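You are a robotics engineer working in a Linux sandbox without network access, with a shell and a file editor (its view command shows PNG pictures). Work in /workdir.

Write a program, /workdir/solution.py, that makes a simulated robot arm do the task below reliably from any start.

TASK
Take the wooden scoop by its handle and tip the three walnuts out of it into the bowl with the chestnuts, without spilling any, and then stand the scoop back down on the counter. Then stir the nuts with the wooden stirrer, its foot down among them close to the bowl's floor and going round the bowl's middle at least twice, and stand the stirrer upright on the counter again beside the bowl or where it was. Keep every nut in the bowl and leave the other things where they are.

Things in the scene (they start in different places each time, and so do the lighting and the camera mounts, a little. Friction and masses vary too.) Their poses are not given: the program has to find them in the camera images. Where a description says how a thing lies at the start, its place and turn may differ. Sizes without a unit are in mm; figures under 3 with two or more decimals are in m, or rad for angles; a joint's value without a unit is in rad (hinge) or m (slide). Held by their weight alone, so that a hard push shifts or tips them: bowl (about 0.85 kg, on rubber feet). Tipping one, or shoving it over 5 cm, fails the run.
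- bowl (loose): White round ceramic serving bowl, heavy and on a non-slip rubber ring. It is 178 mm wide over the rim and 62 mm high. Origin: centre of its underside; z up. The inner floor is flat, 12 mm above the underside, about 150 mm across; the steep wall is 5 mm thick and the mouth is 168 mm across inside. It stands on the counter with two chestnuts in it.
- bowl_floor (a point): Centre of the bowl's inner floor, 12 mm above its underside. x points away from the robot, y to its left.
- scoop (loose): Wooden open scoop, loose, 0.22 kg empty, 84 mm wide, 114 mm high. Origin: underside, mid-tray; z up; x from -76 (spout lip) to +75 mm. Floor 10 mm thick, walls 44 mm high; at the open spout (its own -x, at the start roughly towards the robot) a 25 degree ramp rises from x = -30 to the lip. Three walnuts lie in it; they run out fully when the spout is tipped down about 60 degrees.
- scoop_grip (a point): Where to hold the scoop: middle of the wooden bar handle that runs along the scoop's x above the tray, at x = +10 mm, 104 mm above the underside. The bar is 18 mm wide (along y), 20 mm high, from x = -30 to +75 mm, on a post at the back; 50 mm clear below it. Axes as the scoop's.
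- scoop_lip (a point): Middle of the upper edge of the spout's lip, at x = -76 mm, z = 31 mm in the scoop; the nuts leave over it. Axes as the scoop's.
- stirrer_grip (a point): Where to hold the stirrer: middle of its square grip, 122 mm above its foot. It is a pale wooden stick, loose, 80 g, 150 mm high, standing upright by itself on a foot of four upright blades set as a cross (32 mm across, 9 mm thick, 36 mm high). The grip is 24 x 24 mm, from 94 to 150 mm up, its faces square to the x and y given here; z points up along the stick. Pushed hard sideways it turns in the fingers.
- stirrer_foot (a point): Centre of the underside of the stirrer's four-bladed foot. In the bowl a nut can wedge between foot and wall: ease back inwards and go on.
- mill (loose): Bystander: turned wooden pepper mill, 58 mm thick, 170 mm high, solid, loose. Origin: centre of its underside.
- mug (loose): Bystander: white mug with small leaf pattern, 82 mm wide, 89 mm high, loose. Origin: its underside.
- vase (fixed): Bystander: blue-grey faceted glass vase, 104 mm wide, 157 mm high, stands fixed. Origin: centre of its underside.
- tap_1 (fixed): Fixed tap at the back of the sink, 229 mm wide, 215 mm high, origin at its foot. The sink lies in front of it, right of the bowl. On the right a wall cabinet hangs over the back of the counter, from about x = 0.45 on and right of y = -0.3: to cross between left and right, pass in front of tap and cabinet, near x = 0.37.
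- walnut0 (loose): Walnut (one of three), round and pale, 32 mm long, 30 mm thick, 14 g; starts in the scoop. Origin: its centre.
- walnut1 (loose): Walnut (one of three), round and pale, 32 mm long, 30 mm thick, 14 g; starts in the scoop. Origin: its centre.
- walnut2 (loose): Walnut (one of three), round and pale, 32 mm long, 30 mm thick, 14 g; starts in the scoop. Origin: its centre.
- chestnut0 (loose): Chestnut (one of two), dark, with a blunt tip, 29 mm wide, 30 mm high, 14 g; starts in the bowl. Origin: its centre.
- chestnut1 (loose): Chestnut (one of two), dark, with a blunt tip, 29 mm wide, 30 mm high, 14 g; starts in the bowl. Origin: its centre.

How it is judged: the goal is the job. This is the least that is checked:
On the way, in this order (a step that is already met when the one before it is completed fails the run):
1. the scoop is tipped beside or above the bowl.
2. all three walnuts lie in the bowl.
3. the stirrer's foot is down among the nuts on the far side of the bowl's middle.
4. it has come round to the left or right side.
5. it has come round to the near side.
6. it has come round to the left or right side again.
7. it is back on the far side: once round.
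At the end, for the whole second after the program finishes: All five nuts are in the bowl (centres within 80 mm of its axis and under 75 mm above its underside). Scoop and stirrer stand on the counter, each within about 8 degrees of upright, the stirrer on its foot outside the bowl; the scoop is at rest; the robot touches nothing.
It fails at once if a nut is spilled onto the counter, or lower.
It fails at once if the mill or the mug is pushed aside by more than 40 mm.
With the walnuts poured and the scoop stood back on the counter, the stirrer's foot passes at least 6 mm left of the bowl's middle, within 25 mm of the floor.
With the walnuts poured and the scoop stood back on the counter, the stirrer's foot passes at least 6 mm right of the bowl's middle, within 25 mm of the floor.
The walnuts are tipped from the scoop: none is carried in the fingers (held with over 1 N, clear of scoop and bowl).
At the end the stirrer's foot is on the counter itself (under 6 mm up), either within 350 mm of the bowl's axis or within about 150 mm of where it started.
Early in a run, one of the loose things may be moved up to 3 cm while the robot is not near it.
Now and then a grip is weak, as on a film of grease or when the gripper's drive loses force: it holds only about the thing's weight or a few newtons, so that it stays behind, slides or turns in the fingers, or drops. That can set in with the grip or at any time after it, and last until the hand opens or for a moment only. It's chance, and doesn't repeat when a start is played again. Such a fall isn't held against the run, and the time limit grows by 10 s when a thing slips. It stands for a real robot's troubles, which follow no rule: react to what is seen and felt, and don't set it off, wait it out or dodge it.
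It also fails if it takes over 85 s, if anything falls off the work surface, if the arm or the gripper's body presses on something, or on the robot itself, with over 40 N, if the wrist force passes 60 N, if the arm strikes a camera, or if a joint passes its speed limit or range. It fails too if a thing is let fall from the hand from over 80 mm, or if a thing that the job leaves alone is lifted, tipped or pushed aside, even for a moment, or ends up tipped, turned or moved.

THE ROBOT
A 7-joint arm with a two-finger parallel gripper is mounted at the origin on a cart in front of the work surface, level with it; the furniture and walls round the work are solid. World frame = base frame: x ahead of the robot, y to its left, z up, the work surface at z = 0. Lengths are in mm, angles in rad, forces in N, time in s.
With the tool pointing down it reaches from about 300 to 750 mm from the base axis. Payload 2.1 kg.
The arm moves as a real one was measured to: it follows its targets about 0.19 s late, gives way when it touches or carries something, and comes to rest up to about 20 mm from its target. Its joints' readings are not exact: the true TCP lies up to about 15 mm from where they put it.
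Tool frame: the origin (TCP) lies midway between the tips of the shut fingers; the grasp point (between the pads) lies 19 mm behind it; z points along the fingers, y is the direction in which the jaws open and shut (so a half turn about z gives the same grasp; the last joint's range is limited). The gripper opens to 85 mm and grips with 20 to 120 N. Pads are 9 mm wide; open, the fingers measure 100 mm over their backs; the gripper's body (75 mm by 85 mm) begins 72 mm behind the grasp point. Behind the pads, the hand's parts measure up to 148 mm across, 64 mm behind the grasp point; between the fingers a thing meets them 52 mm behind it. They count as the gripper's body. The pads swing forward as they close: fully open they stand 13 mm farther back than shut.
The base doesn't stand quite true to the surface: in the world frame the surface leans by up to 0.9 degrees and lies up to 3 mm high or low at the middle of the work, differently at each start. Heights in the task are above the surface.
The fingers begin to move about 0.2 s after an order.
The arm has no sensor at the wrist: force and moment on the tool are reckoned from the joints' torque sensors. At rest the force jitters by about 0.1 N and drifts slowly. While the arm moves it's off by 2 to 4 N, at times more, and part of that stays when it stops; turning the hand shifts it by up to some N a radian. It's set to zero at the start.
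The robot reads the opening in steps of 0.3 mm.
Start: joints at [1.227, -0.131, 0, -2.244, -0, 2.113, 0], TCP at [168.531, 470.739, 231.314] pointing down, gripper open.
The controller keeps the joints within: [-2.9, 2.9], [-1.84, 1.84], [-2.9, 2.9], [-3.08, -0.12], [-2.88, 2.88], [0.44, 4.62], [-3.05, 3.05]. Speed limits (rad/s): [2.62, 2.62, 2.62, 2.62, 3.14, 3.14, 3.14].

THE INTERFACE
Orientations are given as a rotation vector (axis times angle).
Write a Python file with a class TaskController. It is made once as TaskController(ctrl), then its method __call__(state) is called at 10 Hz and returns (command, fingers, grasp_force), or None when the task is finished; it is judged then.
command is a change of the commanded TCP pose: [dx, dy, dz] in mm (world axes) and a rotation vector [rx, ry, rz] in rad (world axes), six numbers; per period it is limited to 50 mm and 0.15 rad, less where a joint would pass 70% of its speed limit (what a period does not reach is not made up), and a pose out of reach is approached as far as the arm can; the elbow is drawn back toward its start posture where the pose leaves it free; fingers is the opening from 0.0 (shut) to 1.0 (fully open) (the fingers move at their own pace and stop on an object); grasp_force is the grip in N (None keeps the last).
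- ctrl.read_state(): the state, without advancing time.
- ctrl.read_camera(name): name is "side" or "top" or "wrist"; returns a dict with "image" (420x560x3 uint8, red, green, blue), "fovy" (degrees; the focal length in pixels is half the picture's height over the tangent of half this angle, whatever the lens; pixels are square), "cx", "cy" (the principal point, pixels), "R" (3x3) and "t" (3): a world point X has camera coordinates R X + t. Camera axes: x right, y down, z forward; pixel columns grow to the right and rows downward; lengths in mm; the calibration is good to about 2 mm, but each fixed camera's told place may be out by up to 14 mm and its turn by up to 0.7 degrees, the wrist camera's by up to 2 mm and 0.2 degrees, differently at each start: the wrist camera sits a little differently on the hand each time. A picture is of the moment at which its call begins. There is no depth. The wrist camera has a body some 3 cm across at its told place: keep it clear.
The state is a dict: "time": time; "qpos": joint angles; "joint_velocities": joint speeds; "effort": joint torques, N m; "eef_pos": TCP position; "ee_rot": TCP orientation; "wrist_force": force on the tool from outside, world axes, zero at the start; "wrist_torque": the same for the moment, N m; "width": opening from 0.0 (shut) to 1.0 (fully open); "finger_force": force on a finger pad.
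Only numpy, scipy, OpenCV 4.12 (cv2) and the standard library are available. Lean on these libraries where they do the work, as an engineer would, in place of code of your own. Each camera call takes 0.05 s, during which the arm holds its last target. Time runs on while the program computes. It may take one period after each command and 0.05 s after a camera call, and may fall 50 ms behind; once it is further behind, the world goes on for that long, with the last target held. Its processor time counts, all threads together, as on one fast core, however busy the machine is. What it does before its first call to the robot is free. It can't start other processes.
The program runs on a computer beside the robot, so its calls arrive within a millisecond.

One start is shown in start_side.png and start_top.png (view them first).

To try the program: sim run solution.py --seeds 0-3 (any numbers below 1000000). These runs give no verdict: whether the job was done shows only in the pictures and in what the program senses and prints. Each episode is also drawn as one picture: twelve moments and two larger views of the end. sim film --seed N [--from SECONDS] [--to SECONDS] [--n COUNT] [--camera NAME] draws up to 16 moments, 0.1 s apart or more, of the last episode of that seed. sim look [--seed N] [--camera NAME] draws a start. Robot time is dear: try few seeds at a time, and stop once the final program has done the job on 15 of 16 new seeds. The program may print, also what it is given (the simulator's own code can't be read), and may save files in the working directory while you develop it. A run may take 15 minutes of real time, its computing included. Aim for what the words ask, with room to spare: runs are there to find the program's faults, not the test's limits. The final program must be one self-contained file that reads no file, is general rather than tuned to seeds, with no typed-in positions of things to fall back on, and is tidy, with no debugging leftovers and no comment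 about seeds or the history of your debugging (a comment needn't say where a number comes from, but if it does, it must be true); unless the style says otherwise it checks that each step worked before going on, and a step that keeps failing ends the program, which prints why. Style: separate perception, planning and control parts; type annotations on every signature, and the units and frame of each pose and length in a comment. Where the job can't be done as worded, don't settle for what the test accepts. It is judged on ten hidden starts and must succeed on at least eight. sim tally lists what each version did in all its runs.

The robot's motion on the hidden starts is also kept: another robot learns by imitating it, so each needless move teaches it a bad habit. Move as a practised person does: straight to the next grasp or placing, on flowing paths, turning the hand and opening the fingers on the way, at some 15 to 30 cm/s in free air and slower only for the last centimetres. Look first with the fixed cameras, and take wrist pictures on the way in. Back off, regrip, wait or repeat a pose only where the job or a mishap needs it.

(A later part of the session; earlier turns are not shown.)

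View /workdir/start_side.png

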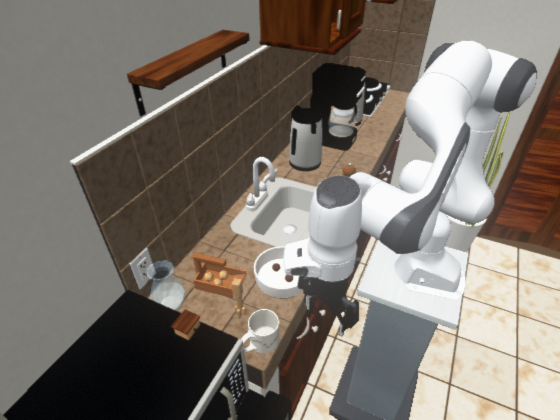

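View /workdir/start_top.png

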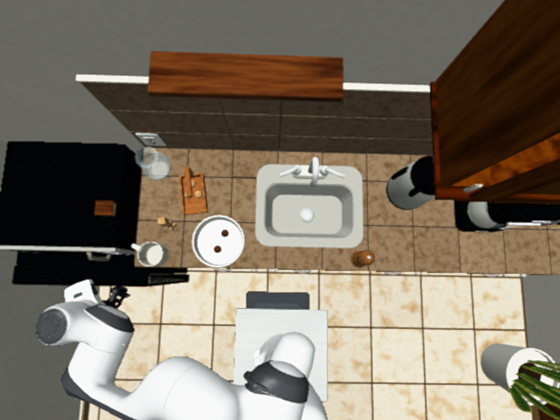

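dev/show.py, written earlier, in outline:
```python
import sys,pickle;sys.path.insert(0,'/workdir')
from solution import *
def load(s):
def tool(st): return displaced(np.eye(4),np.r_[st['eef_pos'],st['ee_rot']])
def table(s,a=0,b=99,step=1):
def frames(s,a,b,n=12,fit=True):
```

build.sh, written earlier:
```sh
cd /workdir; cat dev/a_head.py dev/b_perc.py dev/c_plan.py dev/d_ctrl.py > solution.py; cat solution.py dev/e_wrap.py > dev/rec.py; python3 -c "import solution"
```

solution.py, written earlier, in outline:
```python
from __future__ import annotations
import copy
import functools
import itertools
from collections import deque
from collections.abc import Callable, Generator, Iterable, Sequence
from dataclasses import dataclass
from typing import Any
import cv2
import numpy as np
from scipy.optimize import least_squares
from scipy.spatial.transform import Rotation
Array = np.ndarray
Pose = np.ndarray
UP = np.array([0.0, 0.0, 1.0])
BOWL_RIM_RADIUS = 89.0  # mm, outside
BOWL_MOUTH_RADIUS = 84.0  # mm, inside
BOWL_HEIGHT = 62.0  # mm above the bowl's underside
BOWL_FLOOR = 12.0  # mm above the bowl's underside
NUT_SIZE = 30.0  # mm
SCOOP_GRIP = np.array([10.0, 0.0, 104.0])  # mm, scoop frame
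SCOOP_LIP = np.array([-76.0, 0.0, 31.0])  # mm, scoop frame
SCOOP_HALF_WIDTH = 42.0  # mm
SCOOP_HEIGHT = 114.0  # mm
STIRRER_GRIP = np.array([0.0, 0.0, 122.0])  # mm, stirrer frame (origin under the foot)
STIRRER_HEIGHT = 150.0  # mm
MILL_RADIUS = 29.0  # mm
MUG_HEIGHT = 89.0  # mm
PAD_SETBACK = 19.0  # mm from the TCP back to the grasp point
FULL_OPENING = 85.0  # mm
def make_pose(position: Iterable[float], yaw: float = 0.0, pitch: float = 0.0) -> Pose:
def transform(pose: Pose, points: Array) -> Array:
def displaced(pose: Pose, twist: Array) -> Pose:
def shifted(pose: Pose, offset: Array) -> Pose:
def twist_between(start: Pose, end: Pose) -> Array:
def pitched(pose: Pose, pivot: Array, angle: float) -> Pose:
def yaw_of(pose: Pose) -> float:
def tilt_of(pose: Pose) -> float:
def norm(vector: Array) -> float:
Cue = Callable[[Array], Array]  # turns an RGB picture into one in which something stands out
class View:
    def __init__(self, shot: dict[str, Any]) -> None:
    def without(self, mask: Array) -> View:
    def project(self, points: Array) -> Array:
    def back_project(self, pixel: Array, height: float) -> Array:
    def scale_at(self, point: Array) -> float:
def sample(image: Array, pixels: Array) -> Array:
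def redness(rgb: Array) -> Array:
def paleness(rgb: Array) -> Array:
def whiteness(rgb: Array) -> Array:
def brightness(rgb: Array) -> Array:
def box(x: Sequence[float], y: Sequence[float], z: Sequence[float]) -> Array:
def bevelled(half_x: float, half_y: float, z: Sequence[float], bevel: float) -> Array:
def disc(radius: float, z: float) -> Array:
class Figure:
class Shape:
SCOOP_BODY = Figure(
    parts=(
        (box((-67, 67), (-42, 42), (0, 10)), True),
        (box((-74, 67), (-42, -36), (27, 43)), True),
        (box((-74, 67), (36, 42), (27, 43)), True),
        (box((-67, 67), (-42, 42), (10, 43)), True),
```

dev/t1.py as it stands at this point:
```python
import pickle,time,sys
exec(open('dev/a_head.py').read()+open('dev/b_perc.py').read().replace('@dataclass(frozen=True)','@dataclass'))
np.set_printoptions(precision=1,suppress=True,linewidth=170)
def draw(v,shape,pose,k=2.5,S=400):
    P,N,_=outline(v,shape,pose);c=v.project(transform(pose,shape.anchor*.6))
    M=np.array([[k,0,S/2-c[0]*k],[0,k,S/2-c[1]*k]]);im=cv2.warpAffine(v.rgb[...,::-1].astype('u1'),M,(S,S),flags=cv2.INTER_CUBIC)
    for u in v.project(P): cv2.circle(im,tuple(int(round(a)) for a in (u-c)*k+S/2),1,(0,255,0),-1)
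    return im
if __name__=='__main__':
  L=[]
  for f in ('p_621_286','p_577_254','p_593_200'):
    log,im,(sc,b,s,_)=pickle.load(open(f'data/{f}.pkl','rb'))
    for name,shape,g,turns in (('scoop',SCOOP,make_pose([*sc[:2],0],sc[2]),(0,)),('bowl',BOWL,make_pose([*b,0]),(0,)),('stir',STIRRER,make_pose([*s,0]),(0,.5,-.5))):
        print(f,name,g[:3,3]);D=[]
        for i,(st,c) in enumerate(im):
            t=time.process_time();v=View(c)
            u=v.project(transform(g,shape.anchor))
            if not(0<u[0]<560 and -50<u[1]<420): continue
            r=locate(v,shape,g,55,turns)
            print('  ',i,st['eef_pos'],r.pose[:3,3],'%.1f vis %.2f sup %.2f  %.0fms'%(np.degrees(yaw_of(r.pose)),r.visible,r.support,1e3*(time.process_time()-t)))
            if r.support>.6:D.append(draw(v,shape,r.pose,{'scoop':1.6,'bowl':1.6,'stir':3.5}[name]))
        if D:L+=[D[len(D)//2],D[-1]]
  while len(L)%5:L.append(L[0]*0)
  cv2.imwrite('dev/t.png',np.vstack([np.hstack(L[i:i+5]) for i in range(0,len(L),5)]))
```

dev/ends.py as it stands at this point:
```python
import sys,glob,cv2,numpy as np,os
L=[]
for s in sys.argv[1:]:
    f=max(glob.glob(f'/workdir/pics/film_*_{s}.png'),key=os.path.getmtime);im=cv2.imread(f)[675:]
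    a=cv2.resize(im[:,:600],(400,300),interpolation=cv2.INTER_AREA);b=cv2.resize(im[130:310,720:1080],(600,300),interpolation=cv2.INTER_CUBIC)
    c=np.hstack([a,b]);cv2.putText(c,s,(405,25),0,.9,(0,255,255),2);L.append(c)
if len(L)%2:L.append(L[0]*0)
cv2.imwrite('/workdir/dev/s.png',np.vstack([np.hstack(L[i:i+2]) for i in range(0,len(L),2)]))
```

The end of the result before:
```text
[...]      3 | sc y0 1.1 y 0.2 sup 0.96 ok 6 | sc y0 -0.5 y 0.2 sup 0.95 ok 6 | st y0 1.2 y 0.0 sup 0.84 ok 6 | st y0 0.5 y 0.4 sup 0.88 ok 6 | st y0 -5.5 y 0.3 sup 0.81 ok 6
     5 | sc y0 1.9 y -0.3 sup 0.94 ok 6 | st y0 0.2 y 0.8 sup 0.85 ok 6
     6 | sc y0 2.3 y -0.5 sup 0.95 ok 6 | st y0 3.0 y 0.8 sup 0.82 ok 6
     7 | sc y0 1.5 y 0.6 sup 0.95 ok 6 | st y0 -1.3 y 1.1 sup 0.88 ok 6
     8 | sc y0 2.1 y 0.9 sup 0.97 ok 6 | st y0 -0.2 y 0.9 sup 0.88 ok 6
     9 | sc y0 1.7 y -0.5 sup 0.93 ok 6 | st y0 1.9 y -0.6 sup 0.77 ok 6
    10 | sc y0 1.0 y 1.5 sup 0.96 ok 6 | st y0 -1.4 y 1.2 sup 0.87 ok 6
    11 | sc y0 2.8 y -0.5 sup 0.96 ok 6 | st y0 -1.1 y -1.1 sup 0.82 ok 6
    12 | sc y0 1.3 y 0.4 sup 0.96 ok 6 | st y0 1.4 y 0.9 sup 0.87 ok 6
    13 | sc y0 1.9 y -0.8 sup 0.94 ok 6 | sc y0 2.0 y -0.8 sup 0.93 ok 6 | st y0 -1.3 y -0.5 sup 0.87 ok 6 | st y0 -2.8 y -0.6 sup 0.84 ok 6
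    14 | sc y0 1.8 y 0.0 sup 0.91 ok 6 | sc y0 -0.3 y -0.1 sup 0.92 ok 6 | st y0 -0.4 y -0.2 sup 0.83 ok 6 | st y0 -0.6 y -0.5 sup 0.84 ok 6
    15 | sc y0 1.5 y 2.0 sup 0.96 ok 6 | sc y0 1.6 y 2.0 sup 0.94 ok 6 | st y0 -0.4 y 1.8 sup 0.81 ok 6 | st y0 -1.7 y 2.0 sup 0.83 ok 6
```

```bash
cd /workdir && python3 - <<'E'
import ast,re
src=open('/workdir/solution.py').read();t=ast.parse(src)
for n in ast.walk(t):
    if isinstance(n,ast.FunctionDef):
        if n.returns is None or any(a.annotation is None and a.arg!='self' for a in n.args.args): print('unannot',n.name)
names=set(re.findall(r'^\s*(?:def |class )?([A-Za-z_]\w*)\b(?= =|\(|:)',src,re.M))
print([n for n in names if len(re.findall(r'\b'+n+r'\b',src))<2])
print([i for i,l in enumerate(src.split('\n')) if len(l)>100])
E
sed -n 100,125p solution.py; sed -n 160,420p solution.py
```

```text
['__call__', 'TaskController']
[]
# =============================================================================================
# Perception
# =============================================================================================

Cue = Callable[[Array], Array]  # turns an RGB picture into one in which something stands out


class View:
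    """One picture (float RGB) with its calibration."""

    def __init__(self, shot: dict[str, Any]) -> None:
        self.rgb = cv2.GaussianBlur(shot["image"].astype(np.float32), (0, 0), 0.7)
        self.rotation = np.asarray(shot["R"])  # world to camera
        self.translation = np.asarray(shot["t"])  # mm, camera frame
        self.centre = np.array([shot["cx"], shot["cy"]])  # px
        self.focal = 0.5 * self.rgb.shape[0] / np.tan(np.radians(shot["fovy"]) / 2)  # px
        self.origin = -self.rotation.T @ self.translation  # mm, world
        self.clear = (self.rgb[..., 0] > 24.0).astype(np.uint8)  # not the black hand
        self.cue = functools.cache(lambda cue: cue(self.rgb))  # this picture as a Cue turns it

    def without(self, mask: Array) -> View:
        """This view with the pixels of `mask`, and a margin round them, marked as hidden."""
        view = copy.copy(self)
        view.clear = self.clear & (cv2.dilate(mask, np.ones((11, 11))) == 0)
        return view



def brightness(rgb: Array) -> Array:
    """Tells the top of a thing from its sides where their colours are alike."""
    return cv2.extractChannel(rgb, 1)


def box(x: Sequence[float], y: Sequence[float], z: Sequence[float]) -> Array:
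    """Corners (mm) of the box with the given extents; a single z makes it a flat face."""
    return np.array(list(itertools.product(x, y, z)), float)


def bevelled(half_x: float, half_y: float, z: Sequence[float], bevel: float) -> Array:
    """Corners (mm) of a box about the z axis, between two heights, with its edges taken off."""
    corners = box((-half_x, half_x), (-half_y, half_y), z)
    inwards = bevel * np.sign(corners.mean(axis=0) - corners)
    return np.concatenate([corners + inwards * (1.0 - axis) for axis in np.eye(3)])


def disc(radius: float, z: float) -> Array:
    """Points (mm) round a level circle about the z axis."""
    angles = np.linspace(0.0, 2 * np.pi, 36, endpoint=False)
    return np.c_[radius * np.cos(angles), radius * np.sin(angles), np.full(angles.size, z)]


@dataclass(frozen=True)
class Figure:
    """What stands out of a thing: convex parts (mm, its own frame), listed from the bottom up.

    A part marked True stands out in the `cues`, any of which may show its edge; one marked False
    only hides others.
    """

    parts: tuple[tuple[Array, bool], ...]
    cues: tuple[Cue, ...]
    middle: Array  # mm, own frame: the middle of what stands out, seen from above
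    spacing: float  # px between outline samples


@dataclass(frozen=True)
class Shape:
    """How a thing looks. It is searched for by its figures in turn and fitted by all at once."""

    figures: tuple[Figure, ...]
    anchor: Array  # mm, own frame: the point about which pose corrections turn
    min_visible: float  # share of the outline that must be in view to fix the pose
    side_play: float = 0.0  # mm it may plausibly slide along its own x when held
    swing: float = 0.0  # rad it may plausibly pitch between the pads
    symmetry: float = 2 * np.pi  # rad about z after which it looks the same


SCOOP_BODY = Figure(
    parts=(
        (box((-67, 67), (-42, 42), (0, 10)), True),
        (box((-74, 67), (-42, -36), (27, 43)), True),
        (box((-74, 67), (36, 42), (27, 43)), True),
        (box((-67, 67), (-42, 42), (10, 43)), True),
        (np.r_[box((-77,), (-42, 42), (27,)), box((-75,), (-42, 42), (31,)),
               box((-30,), (-42, 42), (5, 10))], True),
        (box((60, 74), (-7, 7), (10, 94)), True),
        (box((-30, 74.5), (-8.8, 8.8), (94.5, 113)), True),
    ),
    cues=(redness,), middle=40 * UP, spacing=5.0)

STIRRER_BODY = Figure(
    parts=(
        (bevelled(15.5, 4.1, (1, 36), 2.0), True),
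        (bevelled(4.1, 15.5, (1, 36), 2.0), True),
        (np.r_[disc(8.6, 36), disc(8.6, 96)], True),
        (bevelled(11.6, 11.6, (96, 150), 1.5), True),
    ),
    cues=(redness,), middle=110 * UP, spacing=4.0)

STIRRER_TOPS = Figure(
    parts=(
        (box((-16, 16), (-4.5, 4.5), (0, 35)), False),
        (box((-4.5, 4.5), (-16, 16), (0, 35)), False),
        (box((-15, -8), (-3.5, 3.5), (36,)), True),
        (box((8, 15), (-3.5, 3.5), (36,)), True),
        (box((-3.5, 3.5), (-15, -8), (36,)), True),
        (box((-3.5, 3.5), (8, 15), (36,)), True),
        (box((-8, 8), (-8, 8), (36, 94)), False),
        (box((-12, 12), (-12, 12), (94, 149)), False),
        (box((-11.4, 11.4), (-11.4, 11.4), (149.5,)), True),
    ),
    cues=(paleness, brightness), middle=STIRRER_HEIGHT * UP, spacing=2.5)

BOWL_MOUTH = Figure(
    parts=((disc(BOWL_RIM_RADIUS, BOWL_HEIGHT), True),),
    cues=(whiteness,), middle=BOWL_HEIGHT * UP, spacing=6.0)

SCOOP = Shape((SCOOP_BODY,), SCOOP_GRIP, min_visible=0.65, side_play=8.0, swing=1.3)
STIRRER = Shape((STIRRER_TOPS, STIRRER_BODY), STIRRER_GRIP, min_visible=0.65, side_play=0.1,
                swing=0.45, symmetry=np.pi / 2)
BOWL = Shape((BOWL_MOUTH,), BOWL_HEIGHT * UP, min_visible=0.35)

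MIN_SUPPORT = 0.72  # share of the visible outline that a true fit finds in the picture
MIN_HELD_SUPPORT = 0.62  # the same for a held thing, which the pads partly hide


@dataclass(frozen=True)
class Sighting:
    """A pose fitted to one picture."""

    pose: Pose  # world
    visible: float  # share of the outline that is in the picture and clear of the black hand
    support: float  # share of the visible outline that lies on an edge in the picture


def paint(view: View, figure: Figure, pose: Pose, whole: bool = False) -> Array:
    """Mask of the pixels where `figure` at `pose` should stand out, or of the `whole` of it."""
    mask = np.zeros(view.rgb.shape[:2], np.uint8)
    for corners, shows in figure.parts:
        pixels = np.clip(view.project(transform(pose, corners)), -2000, 2000)
        hull = cv2.convexHull(np.round(16 * pixels).astype(np.int32))
        cv2.fillConvexPoly(mask, hull, int(shows or whole), shift=4)
    return mask


def outline(view: View, figure: Figure, pose: Pose) -> tuple[Array, Array, float]:
    """Visible outline: world points (mm), outward image normals, and its share of the whole."""
    points, normals = [], []
    for corners in (transform(pose, part) for part, shows in figure.parts if shows):
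        pixels = np.clip(view.project(corners), -2000, 2000)
        hull = cv2.convexHull(pixels.astype(np.float32), returnPoints=False).ravel()
        for a, b in zip(hull, np.roll(hull, -1)):
            side = pixels[b] - pixels[a]
            count = int(norm(side) / figure.spacing)
            if count:
                steps = (np.arange(count)[:, None] + 0.5) / count
                points.append(corners[a] + steps * (corners[b] - corners[a]))
                normals.append(np.tile(np.array([side[1], -side[0]]) / norm(side), (count, 1)))
    if not points:
        return np.empty((0, 3)), np.empty((0, 2)), 0.0
    points, normals = np.concatenate(points), np.concatenate(normals)
    probes = view.project(points)[:, None] + normals[:, None] * np.array([[-2.0], [2.0]])
    painted = sample(paint(view, figure, pose), probes)
    framed = sample(np.ones(view.rgb.shape[:2], np.uint8), probes).all(axis=1)
    on_outline = (painted[:, 0] > 0) & (painted[:, 1] == 0)
    keep = on_outline & framed & (sample(view.clear, probes)[:, 0] > 0)
    whole = np.count_nonzero(on_outline | ~framed)
    return points[keep], normals[keep], np.count_nonzero(keep) / max(whole, 1)


def find_edges(view: View, figure: Figure, points: Array, normals: Array,
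               reach: float) -> tuple[Array, Array]:
    """Offset (px) of the steepest fall of a cue within `reach` px of each point, and that fall.

    The search runs from the world points (mm) along their image normals.
    """
    offsets = np.arange(-reach - 1.0, reach + 1.25, 0.25)
    probes = view.project(points)[:, None] + normals[:, None] * offsets[:, None]
    profiles = np.stack([sample(view.cue(cue), probes) for cue in figure.cues])
    falls = (profiles[..., :-8] - profiles[..., 8:]).max(axis=0)
    return offsets[4:-4][falls.argmax(axis=1)], falls.max(axis=1)


def fit_outline(view: View, shape: Shape, pose: Pose, freedoms: Array,
                reaches: Sequence[float]) -> Sighting:
    """Pull the outline onto the picture's edges, searching `reaches` px in successive passes.

    Each row of `freedoms` is a twist (mm, rad, world axes) about the shape's anchor by which
    the pose may change; its size is that of a plausible change.
    """
    min_fall = 8.0
    visible = support = 0.0
    for reach in reaches:
        traces, visible = [], 1.0
        for figure in shape.figures:
            points, normals, share = outline(view, figure, pose)
            if len(points) < 15:
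                return Sighting(pose, 0.0, 0.0)
            traces.append((points, normals, *find_edges(view, figure, points, normals, reach)))
            visible = min(visible, share)
        points, normals, offsets, falls = map(np.concatenate, zip(*traces))
        pixels = view.project(points)
        found = falls > min_fall
        anchor = transform(pose, shape.anchor)
        motions = freedoms[:, None, :3] + np.cross(freedoms[:, None, 3:], points - anchor)
        slopes = ((view.project(points + 0.01 * motions) - pixels) * normals).sum(axis=2).T / 0.01
        matrix = np.r_[slopes[found], np.eye(len(freedoms))]
        wanted = np.r_[offsets[found], np.zeros(len(freedoms))]
        step = least_squares(lambda x: matrix @ x - wanted, np.zeros(len(freedoms)),
                             jac=lambda x: matrix.copy(), loss="cauchy", f_scale=reach / 4,
                             ftol=1e-3).x
        on_edge = found & (np.abs(slopes @ step - offsets) < 1.5)
        ends = np.cumsum([len(trace[0]) for trace in traces])
        shares = [part.mean() for part in np.split(on_edge, ends[:-1])]
        support = float(0.75 * max(shares) + 0.25 * min(shares))  # light may wash out one figure
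        pose = displaced(pose @ make_pose(shape.anchor), step @ freedoms) @ make_pose(-shape.anchor)
    return Sighting(pose, visible, support)


def slide_onto(view: View, figure: Figure, pose: Pose, radius: float) -> Pose:
    """`pose` slid level, by up to `radius` mm, to where the figure stands out best."""
    cue = np.prod([view.cue(cue) for cue in figure.cues], axis=0)
    inside = cv2.resize(paint(view, figure, pose), None, fx=0.5, fy=0.5).astype(np.float32)
    ring = cv2.dilate(inside, np.ones((9, 9))) - inside
    if not inside.any() or not ring.any():
        return pose
    x, y, w, h = cv2.boundingRect((inside + ring).astype(np.uint8))
    kernel = (inside / inside.sum() - ring / ring.sum())[y:y + h, x:x + w]
    centre = transform(pose, figure.middle)
    pad = int(0.5 * radius * view.scale_at(centre)) + 1
    small = cv2.resize(cue, None, fx=0.5, fy=0.5, interpolation=cv2.INTER_AREA)
    level = float(np.median(small))
    small = np.pad(np.maximum(small, level), pad, constant_values=level)
    scores = cv2.matchTemplate(small[y:y + h + 2 * pad, x:x + w + 2 * pad], kernel, cv2.TM_CCORR)
    shift = 2.0 * (np.array(cv2.minMaxLoc(scores)[3]) - pad)
    return shifted(pose, view.back_project(view.project(centre) + shift, centre[2]) - centre)


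# Freedoms of a standing thing. The small tilts cover the lean of the counter and of the wrist.
STANDING = np.diag([20.0, 20.0, 5.0, 0.004, 0.004, 0.3])


def upright(shape: Shape, pose: Pose) -> Pose:
    """`pose` with its tilt taken out about the shape's anchor."""
    return make_pose(transform(pose, shape.anchor), yaw_of(pose)) @ make_pose(-shape.anchor)


def locate(view: View, shape: Shape, guess: Pose, trusted: bool) -> Pose | None:
    """World pose of a standing thing near `guess`, or None if the picture does not show it.

    A `trusted` guess is tried as it is before any search, and its turn is kept in the search.
    """
    def convincing(seen: Sighting) -> bool:
        return seen.visible >= shape.min_visible and seen.support >= MIN_SUPPORT

    if trusted:
        seen = fit_outline(view, shape, guess, STANDING, (10, 5, 3, 3))
        if convincing(seen):
            return seen.pose
    turns = (0.0,) if trusted or shape.symmetry > np.pi else (0.0, -0.5, 0.5)
    for figure in shape.figures:
        start = slide_onto(view, figure, guess, 45.0 if trusted else 75.0)
        tries = [fit_outline(view, shape, start @ make_pose((0, 0, 0), turn), STANDING, (10, 5))
                 for turn in turns]
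        best = max(tries, key=lambda sighting: sighting.support)
        seen = fit_outline(view, shape, best.pose, STANDING, (4, 3, 3))
        if convincing(seen):
            return seen.pose
    return None


class Tracker:
    """Keeps the best estimate of where a standing thing is, from wrist pictures."""

    def __init__(self, shape: Shape, pose: Pose) -> None:
        self.shape = shape
        self.pose = pose  # world
        self.sightings = 0  # none means that the pose is only a guess

    def update(self, view: View) -> bool:
        """Take in a picture; True if the thing was recognised in it, standing upright."""
        shape = self.shape
        column, row = view.project(transform(self.pose, shape.figures[0].middle))
        if not (-30 < column < view.rgb.shape[1] + 30 and -30 < row < view.rgb.shape[0]):
            return False
        pose = locate(view, shape, self.pose, trusted=self.sightings > 0)
        if pose is None or tilt_of(pose) > 0.12 or abs(pose[2, 3] - self.pose[2, 3]) > 30.0:
```

```bash
cd /workdir && python3 - <<'E'
p='dev/b_perc.py'; s=open(p).read()
def rep(a,b,n=1):
    global s
    assert s.count(a)==n,(a,s.count(a)); s=s.replace(a,b)
rep("        self.rgb = cv2.GaussianBlur","        self.rgb = rgb = cv2.GaussianBlur")
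rep("lambda cue: cue(self.rgb))","lambda cue: cue(rgb))")
rep("    cue = np.prod([view.cue(cue) for cue in figure.cues], axis=0)\n","    salience = np.prod([view.cue(cue) for cue in figure.cues], axis=0)\n")
rep("small = cv2.resize(cue,","small = cv2.resize(salience,")
open(p,'w').write(s)
E
sh dev/build.sh; cat > dev/v16.py <<'E'
import sys;sys.path.insert(0,'/workdir/dev')
from show import *
import solution as N, sol_v15 as O,time
cv2.setNumThreads(1)
for s in [111,0,1,5,6,7,8,9,10,11,12,205,114]:
  log,im=load(s);out=str(s)
  for M in (O,N):
    t=M.Tracker(M.STIRRER,log[0]['stir']);C=[]
    for n,st,c,h in im:
      if n!='wrist' or h: continue
      if st['time']<5 and t.sightings: continue
      if 5<st['time']<12: continue
      if st['time']>17:break
      v=M.View(c);t0=time.process_time();ok=t.update(v);dt=time.process_time()-t0
      if dt>.045:C.append('%.1f:%d%s'%(st['time'],dt*1e3,'+' if ok else ''))
    out+=' | '+' '.join(C)
  print(out)
E
OMP_NUM_THREADS=1 python3 dev/v16.py
```

```text
111 |  | 
0 |  | 0.6:52
1 | 14.1:66+ 14.6:67 | 14.1:91+ 14.3:45+ 14.6:111
5 | 2.2:54+ 13.2:48 13.4:58+ | 1.1:157 1.8:161 2.0:163 2.2:73+ 13.2:134 13.4:120+ 13.7:49+ 14.2:48+ 14.9:46+ 15.2:48+ 15.4:46+
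6 |  | 0.6:48 0.8:64 1.6:61 1.9:65
7 |  | 14.7:63
8 |  | 0.8:50+ 13.1:56+
9 |  | 0.6:45+ 13.9:46+
10 |  | 15.4:85
11 |  | 16.7:86 17.0:45+
12 |  | 13.8:76
205 |  | 14.0:76
114 |  |
```

```bash
cd /workdir && sim run solution.py --seeds 300-307 | grep -v drawn && python3 dev/ends.py 300 301 302 303 304 305 306 307
```

View /workdir/dev/s.png

```text
seed 300: ran (30.8 s, 0.05 s of it while the program computed)
  peaks (forces smoothed over 0.04 s; joint_speed as a share of its limit): {'wrist_N': 7.52, 'joint_speed': 0.55}
seed 301: ran (31.65 s)
  peaks (forces smoothed over 0.04 s; joint_speed as a share of its limit): {'wrist_N': 4.79, 'joint_speed': 0.46}
  printed:
    4.5 s: scoop: the grip has lost its force
seed 302: ran (34.81 s, 0.16 s of it while the program computed)
  peaks (forces smoothed over 0.04 s; joint_speed as a share of its limit): {'wrist_N': 6.56, 'joint_speed': 0.68}
seed 303: ran (34.08 s, 0.13 s of it while the program computed)
  peaks (forces smoothed over 0.04 s; joint_speed as a share of its limit): {'wrist_N': 8.8, 'joint_speed': 0.51}
seed 304: ran (34.9 s, 0.05 s of it while the program computed)
  peaks (forces smoothed over 0.04 s; joint_speed as a share of its limit): {'wrist_N': 4.51, 'joint_speed': 0.66}
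seed 305: ran (29.97 s, 0.27 s of it while the program computed)
  peaks (forces smoothed over 0.04 s; joint_speed as a share of its limit): {'wrist_N': 4.44, 'joint_speed': 0.45}
seed 306: ran (35.5 s)
  peaks (forces smoothed over 0.04 s; joint_speed as a share of its limit): {'wrist_N': 4.92, 'joint_speed': 0.44}
seed 307: ran (35.9 s)
  peaks (forces smoothed over 0.04 s; joint_speed as a share of its limit): {'wrist_N': 7.68, 'joint_speed': 0.69}
8 run
```

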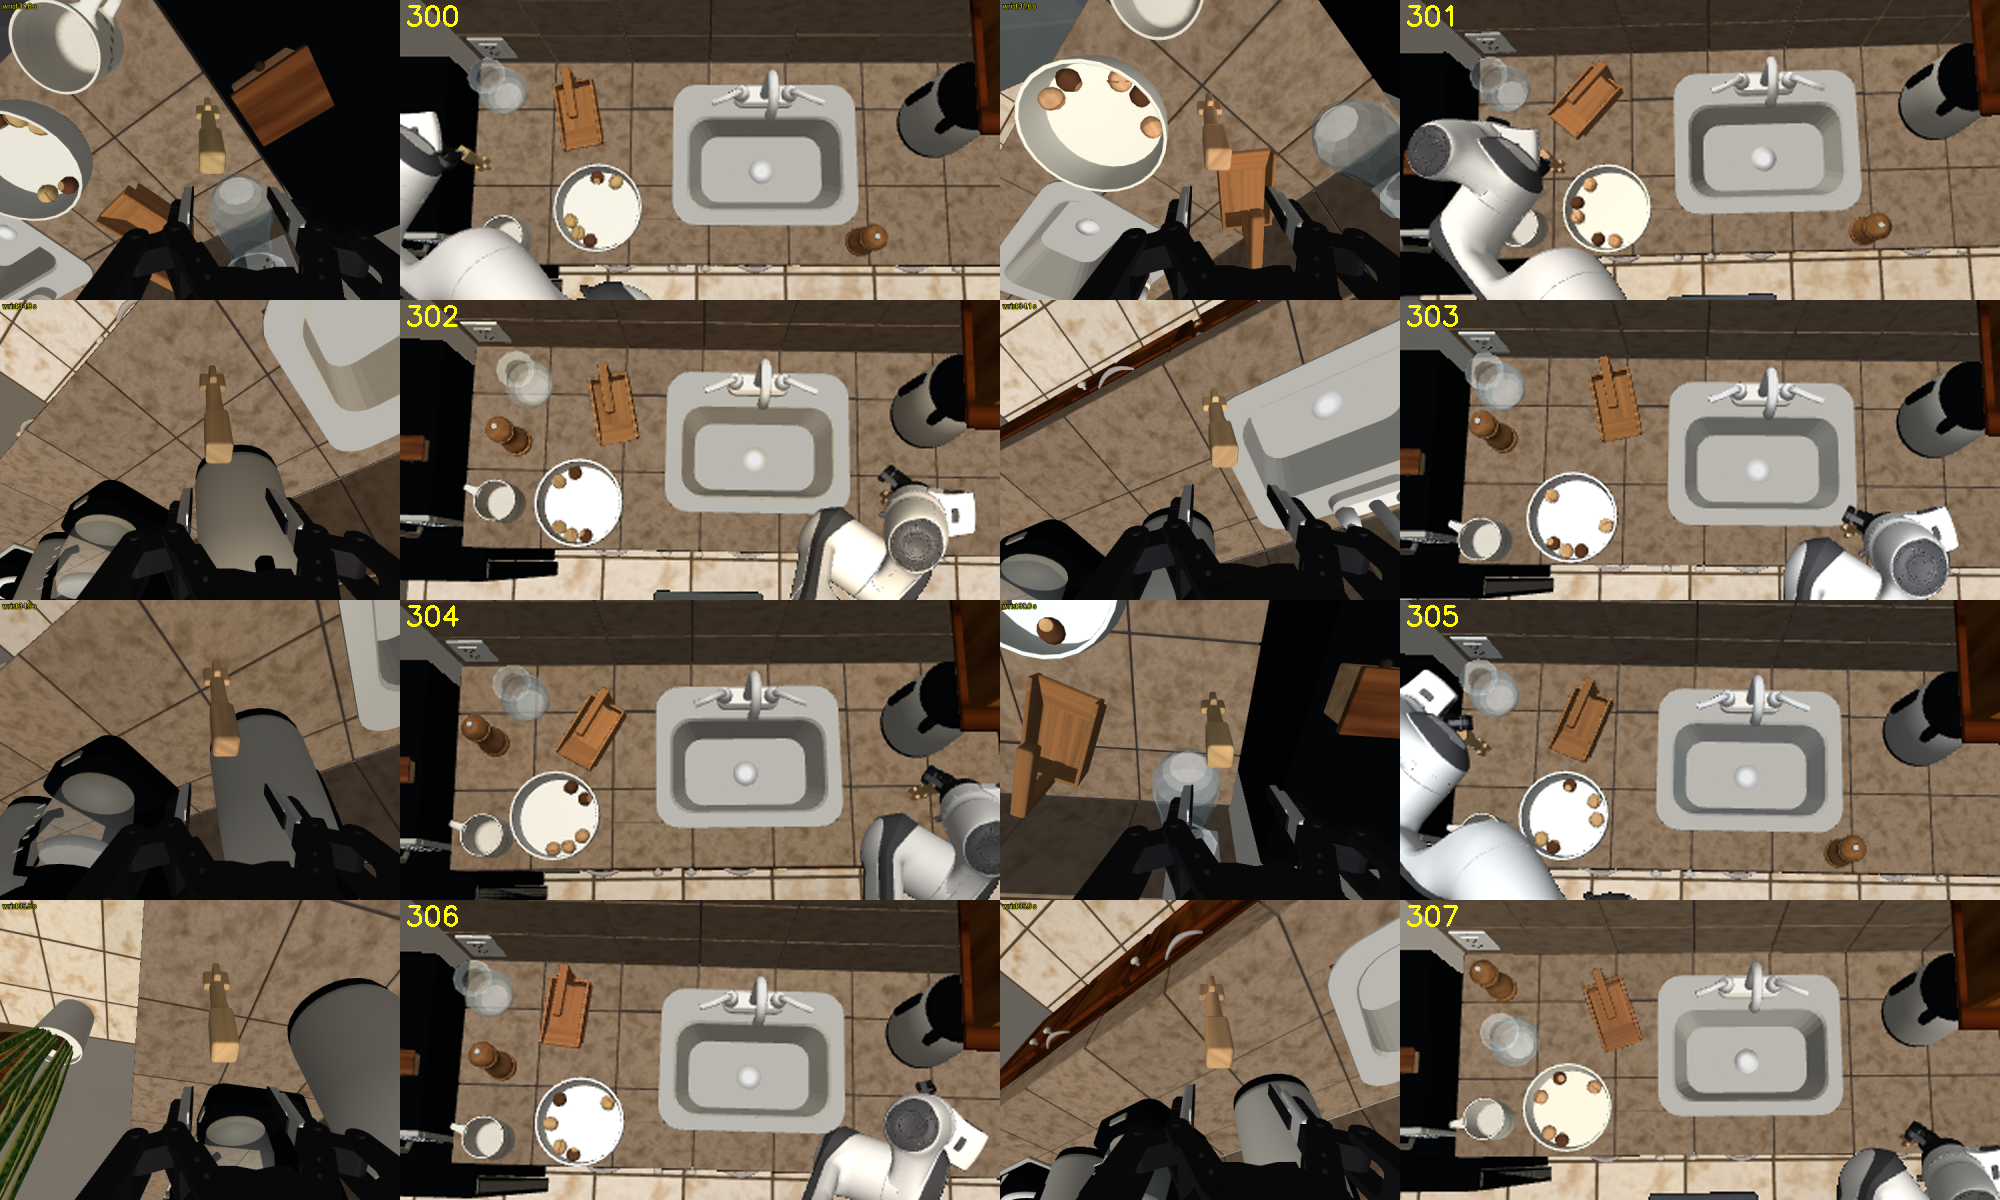

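```bash
cd /workdir && sim run solution.py --seeds 308-315 | grep -v drawn && python3 dev/ends.py 308 309 310 311 312 313 314 315; sim tally | tail -5
```

View /workdir/dev/s.png

```text
seed 308: ran (29.12 s, 0.07 s of it while the program computed)
  peaks (forces smoothed over 0.04 s; joint_speed as a share of its limit): {'wrist_N': 5.07, 'joint_speed': 0.56}
seed 309: ran (31.04 s, 0.49 s of it while the program computed)
  peaks (forces smoothed over 0.04 s; joint_speed as a share of its limit): {'wrist_N': 4.24, 'joint_speed': 0.48}
seed 310: ran (35.05 s, 0.05 s of it while the program computed)
  peaks (forces smoothed over 0.04 s; joint_speed as a share of its limit): {'wrist_N': 6.23, 'joint_speed': 0.57}
seed 311: ran (36.78 s, 0.08 s of it while the program computed)
  peaks (forces smoothed over 0.04 s; joint_speed as a share of its limit): {'wrist_N': 11.0, 'joint_speed': 0.66}
  printed:
    4.4 s: scoop: the grip has lost its force
seed 312: ran (33.62 s, 0.07 s of it while the program computed)
  peaks (forces smoothed over 0.04 s; joint_speed as a share of its limit): {'wrist_N': 6.0, 'joint_speed': 0.51}
seed 313: ran (29.8 s, 0.05 s of it while the program computed)
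  peaks (forces smoothed over 0.04 s; joint_speed as a share of its limit): {'wrist_N': 4.01, 'joint_speed': 0.47}
seed 314: ran (28.87 s, 0.07 s of it while the program computed)
  peaks (forces smoothed over 0.04 s; joint_speed as a share of its limit): {'wrist_N': 5.11, 'joint_speed': 0.51}
seed 315: ran (31.45 s, 0.1 s of it while the program computed)
  peaks (forces smoothed over 0.04 s; joint_speed as a share of its limit): {'wrist_N': 4.64, 'joint_speed': 0.49}
8 run
version 16, dev/rec.py: 1 runs, on seeds 111; peak wrist force 4 N, highest fall 34 mm, largest shift of a thing to be left alone 0 mm
version 17, dev/rec.py: 3 runs, on seeds 111,114,205; peak wrist force 13 N, highest fall 34 mm, largest shift of a thing to be left alone 0 mm
version 18, solution.py: 8 runs, on seeds 200-207; peak wrist force 8 N, highest fall 51 mm, largest shift of a thing to be left alone 1 mm
version 19, dev/rec.py: 1 runs, on seeds 205; peak wrist force 8 N, highest fall 46 mm, largest shift of a thing to be left alone 0 mm
version 20, solution.py as it stands: 16 runs, on seeds 300-315; peak wrist force 11 N, highest fall 44 mm, largest shift of a thing to be left alone 0 mm
```

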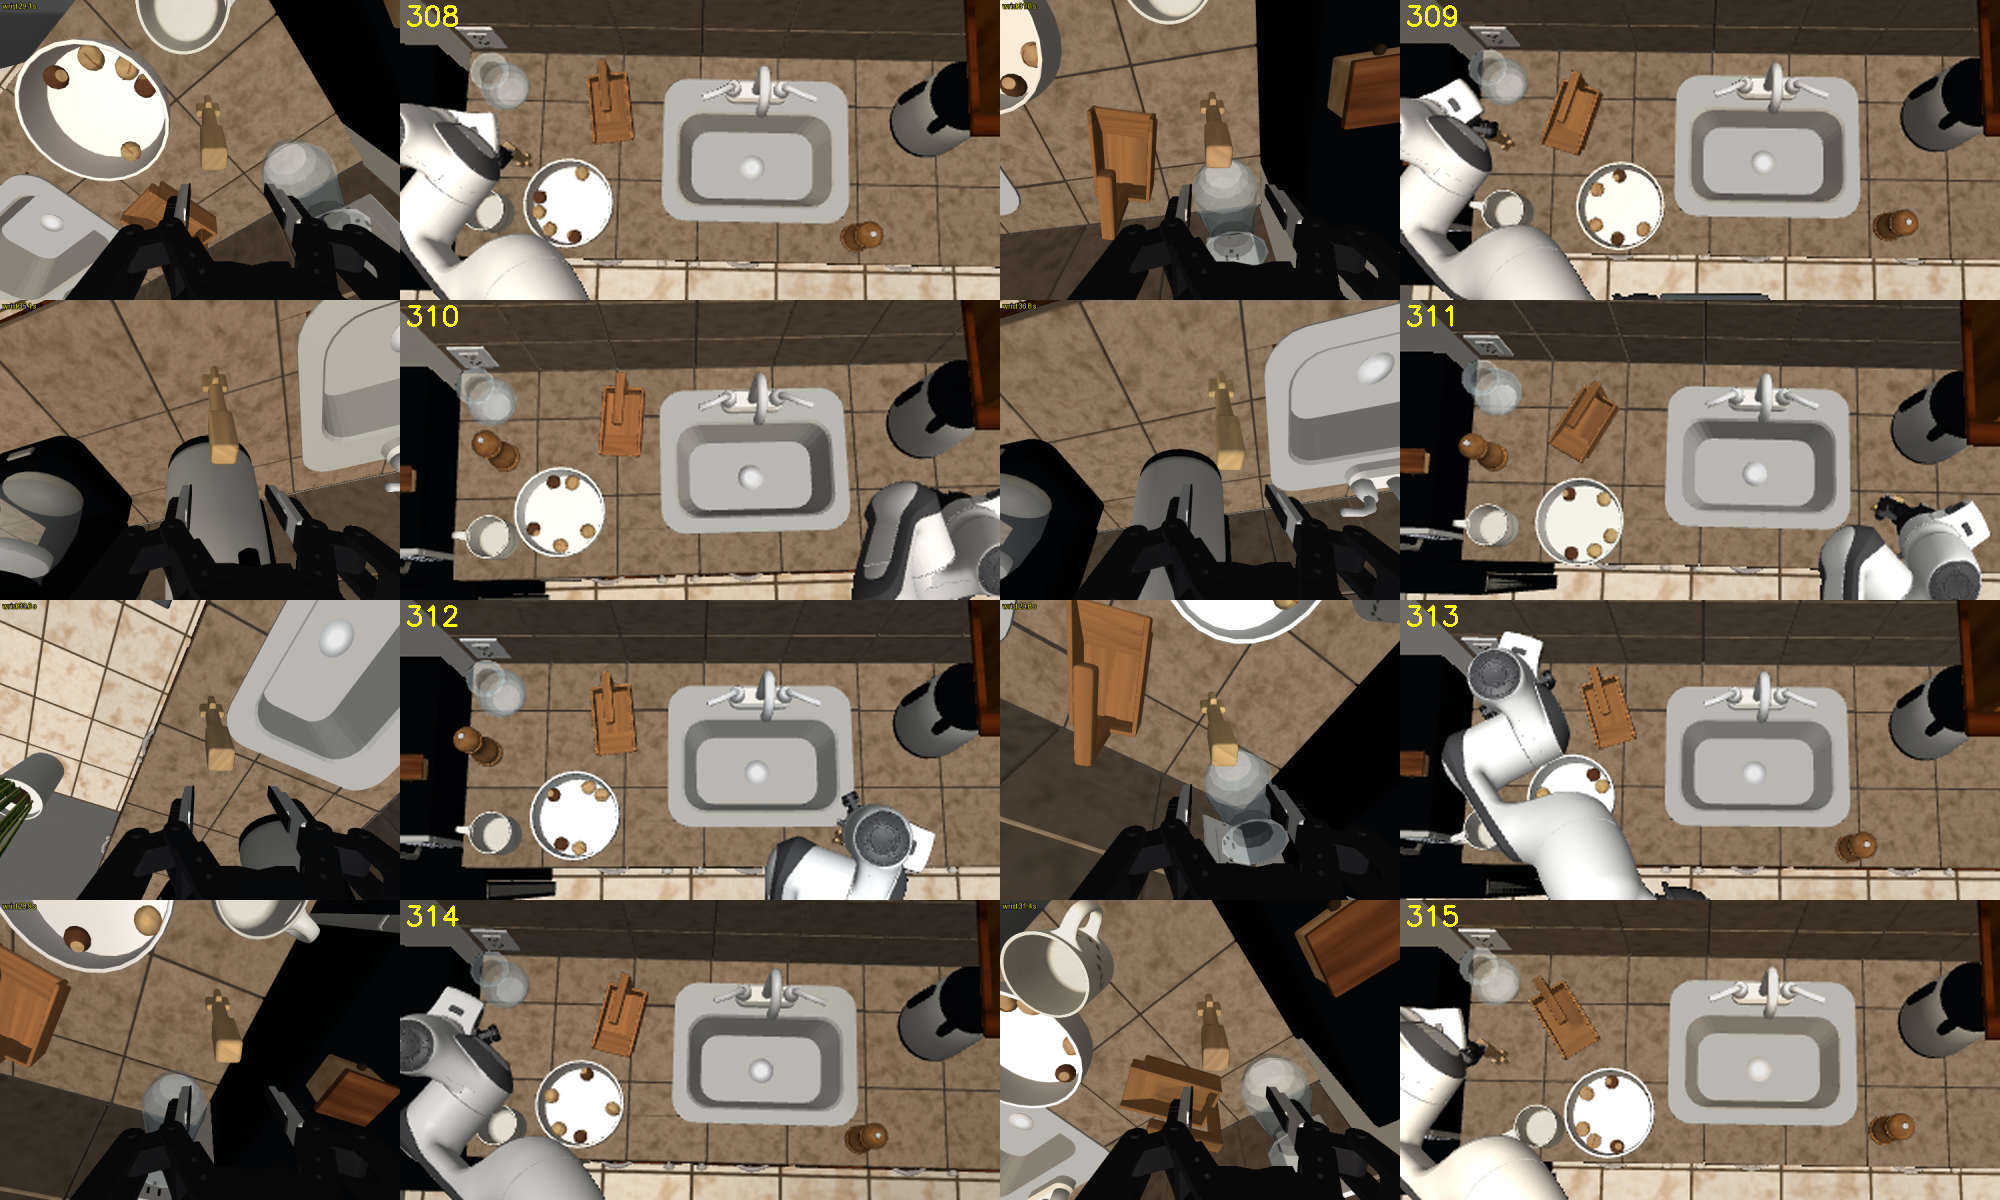

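```bash
cd /workdir && f=$(sim film --seed 313 --from 24.5 --to 30 --n 2 --camera side | awk '{print $NF}'); g=$(sim film --seed 313 --from 23 --to 24.8 --n 2 --camera wrist | awk '{print $NF}'); python3 -c "
import cv2,numpy as np;cv2.imwrite('dev/t.png',np.vstack([cv2.imread('$f'),cv2.imread('$g')]))"; grep -n -i "seed\|debug\|open(" solution.py; wc -l solution.py
```

View /workdir/dev/t.png

```text
1309 solution.py
```

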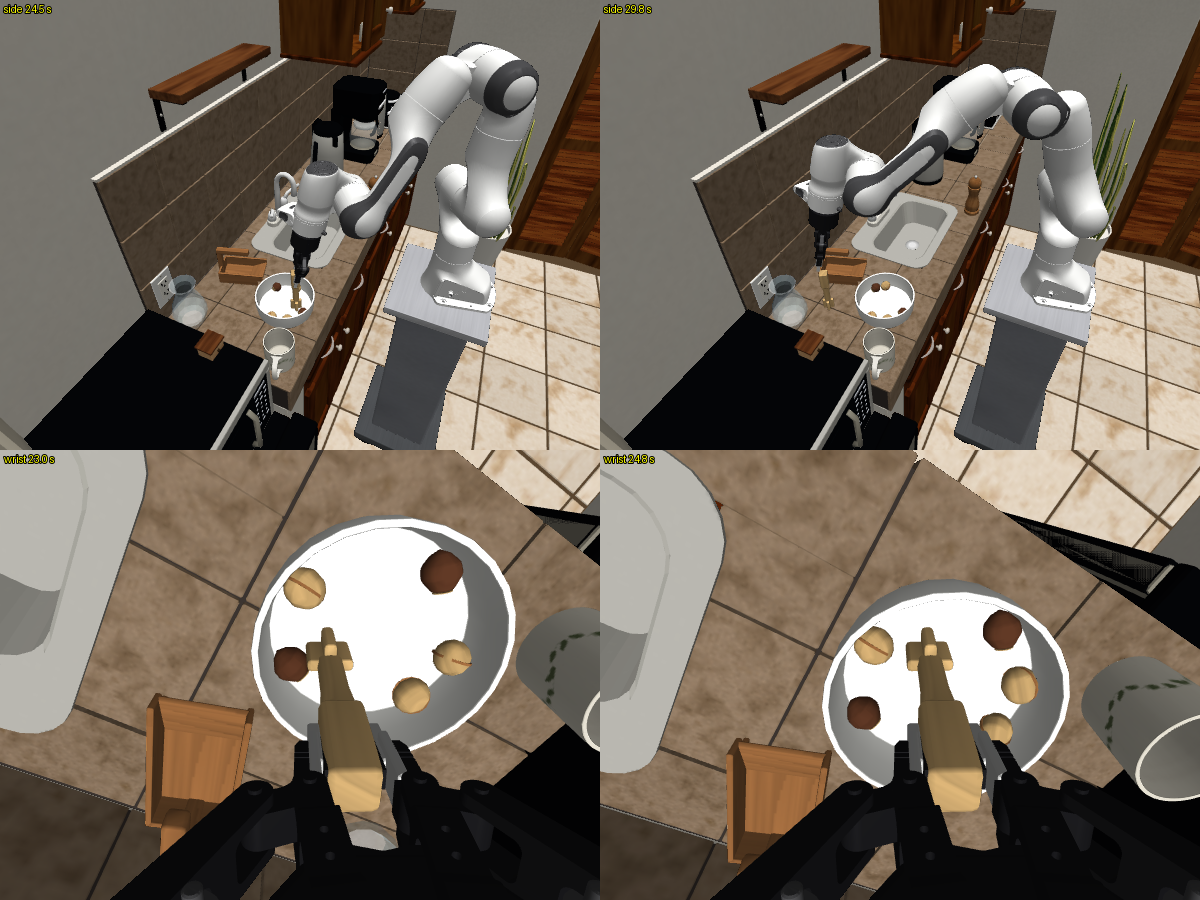

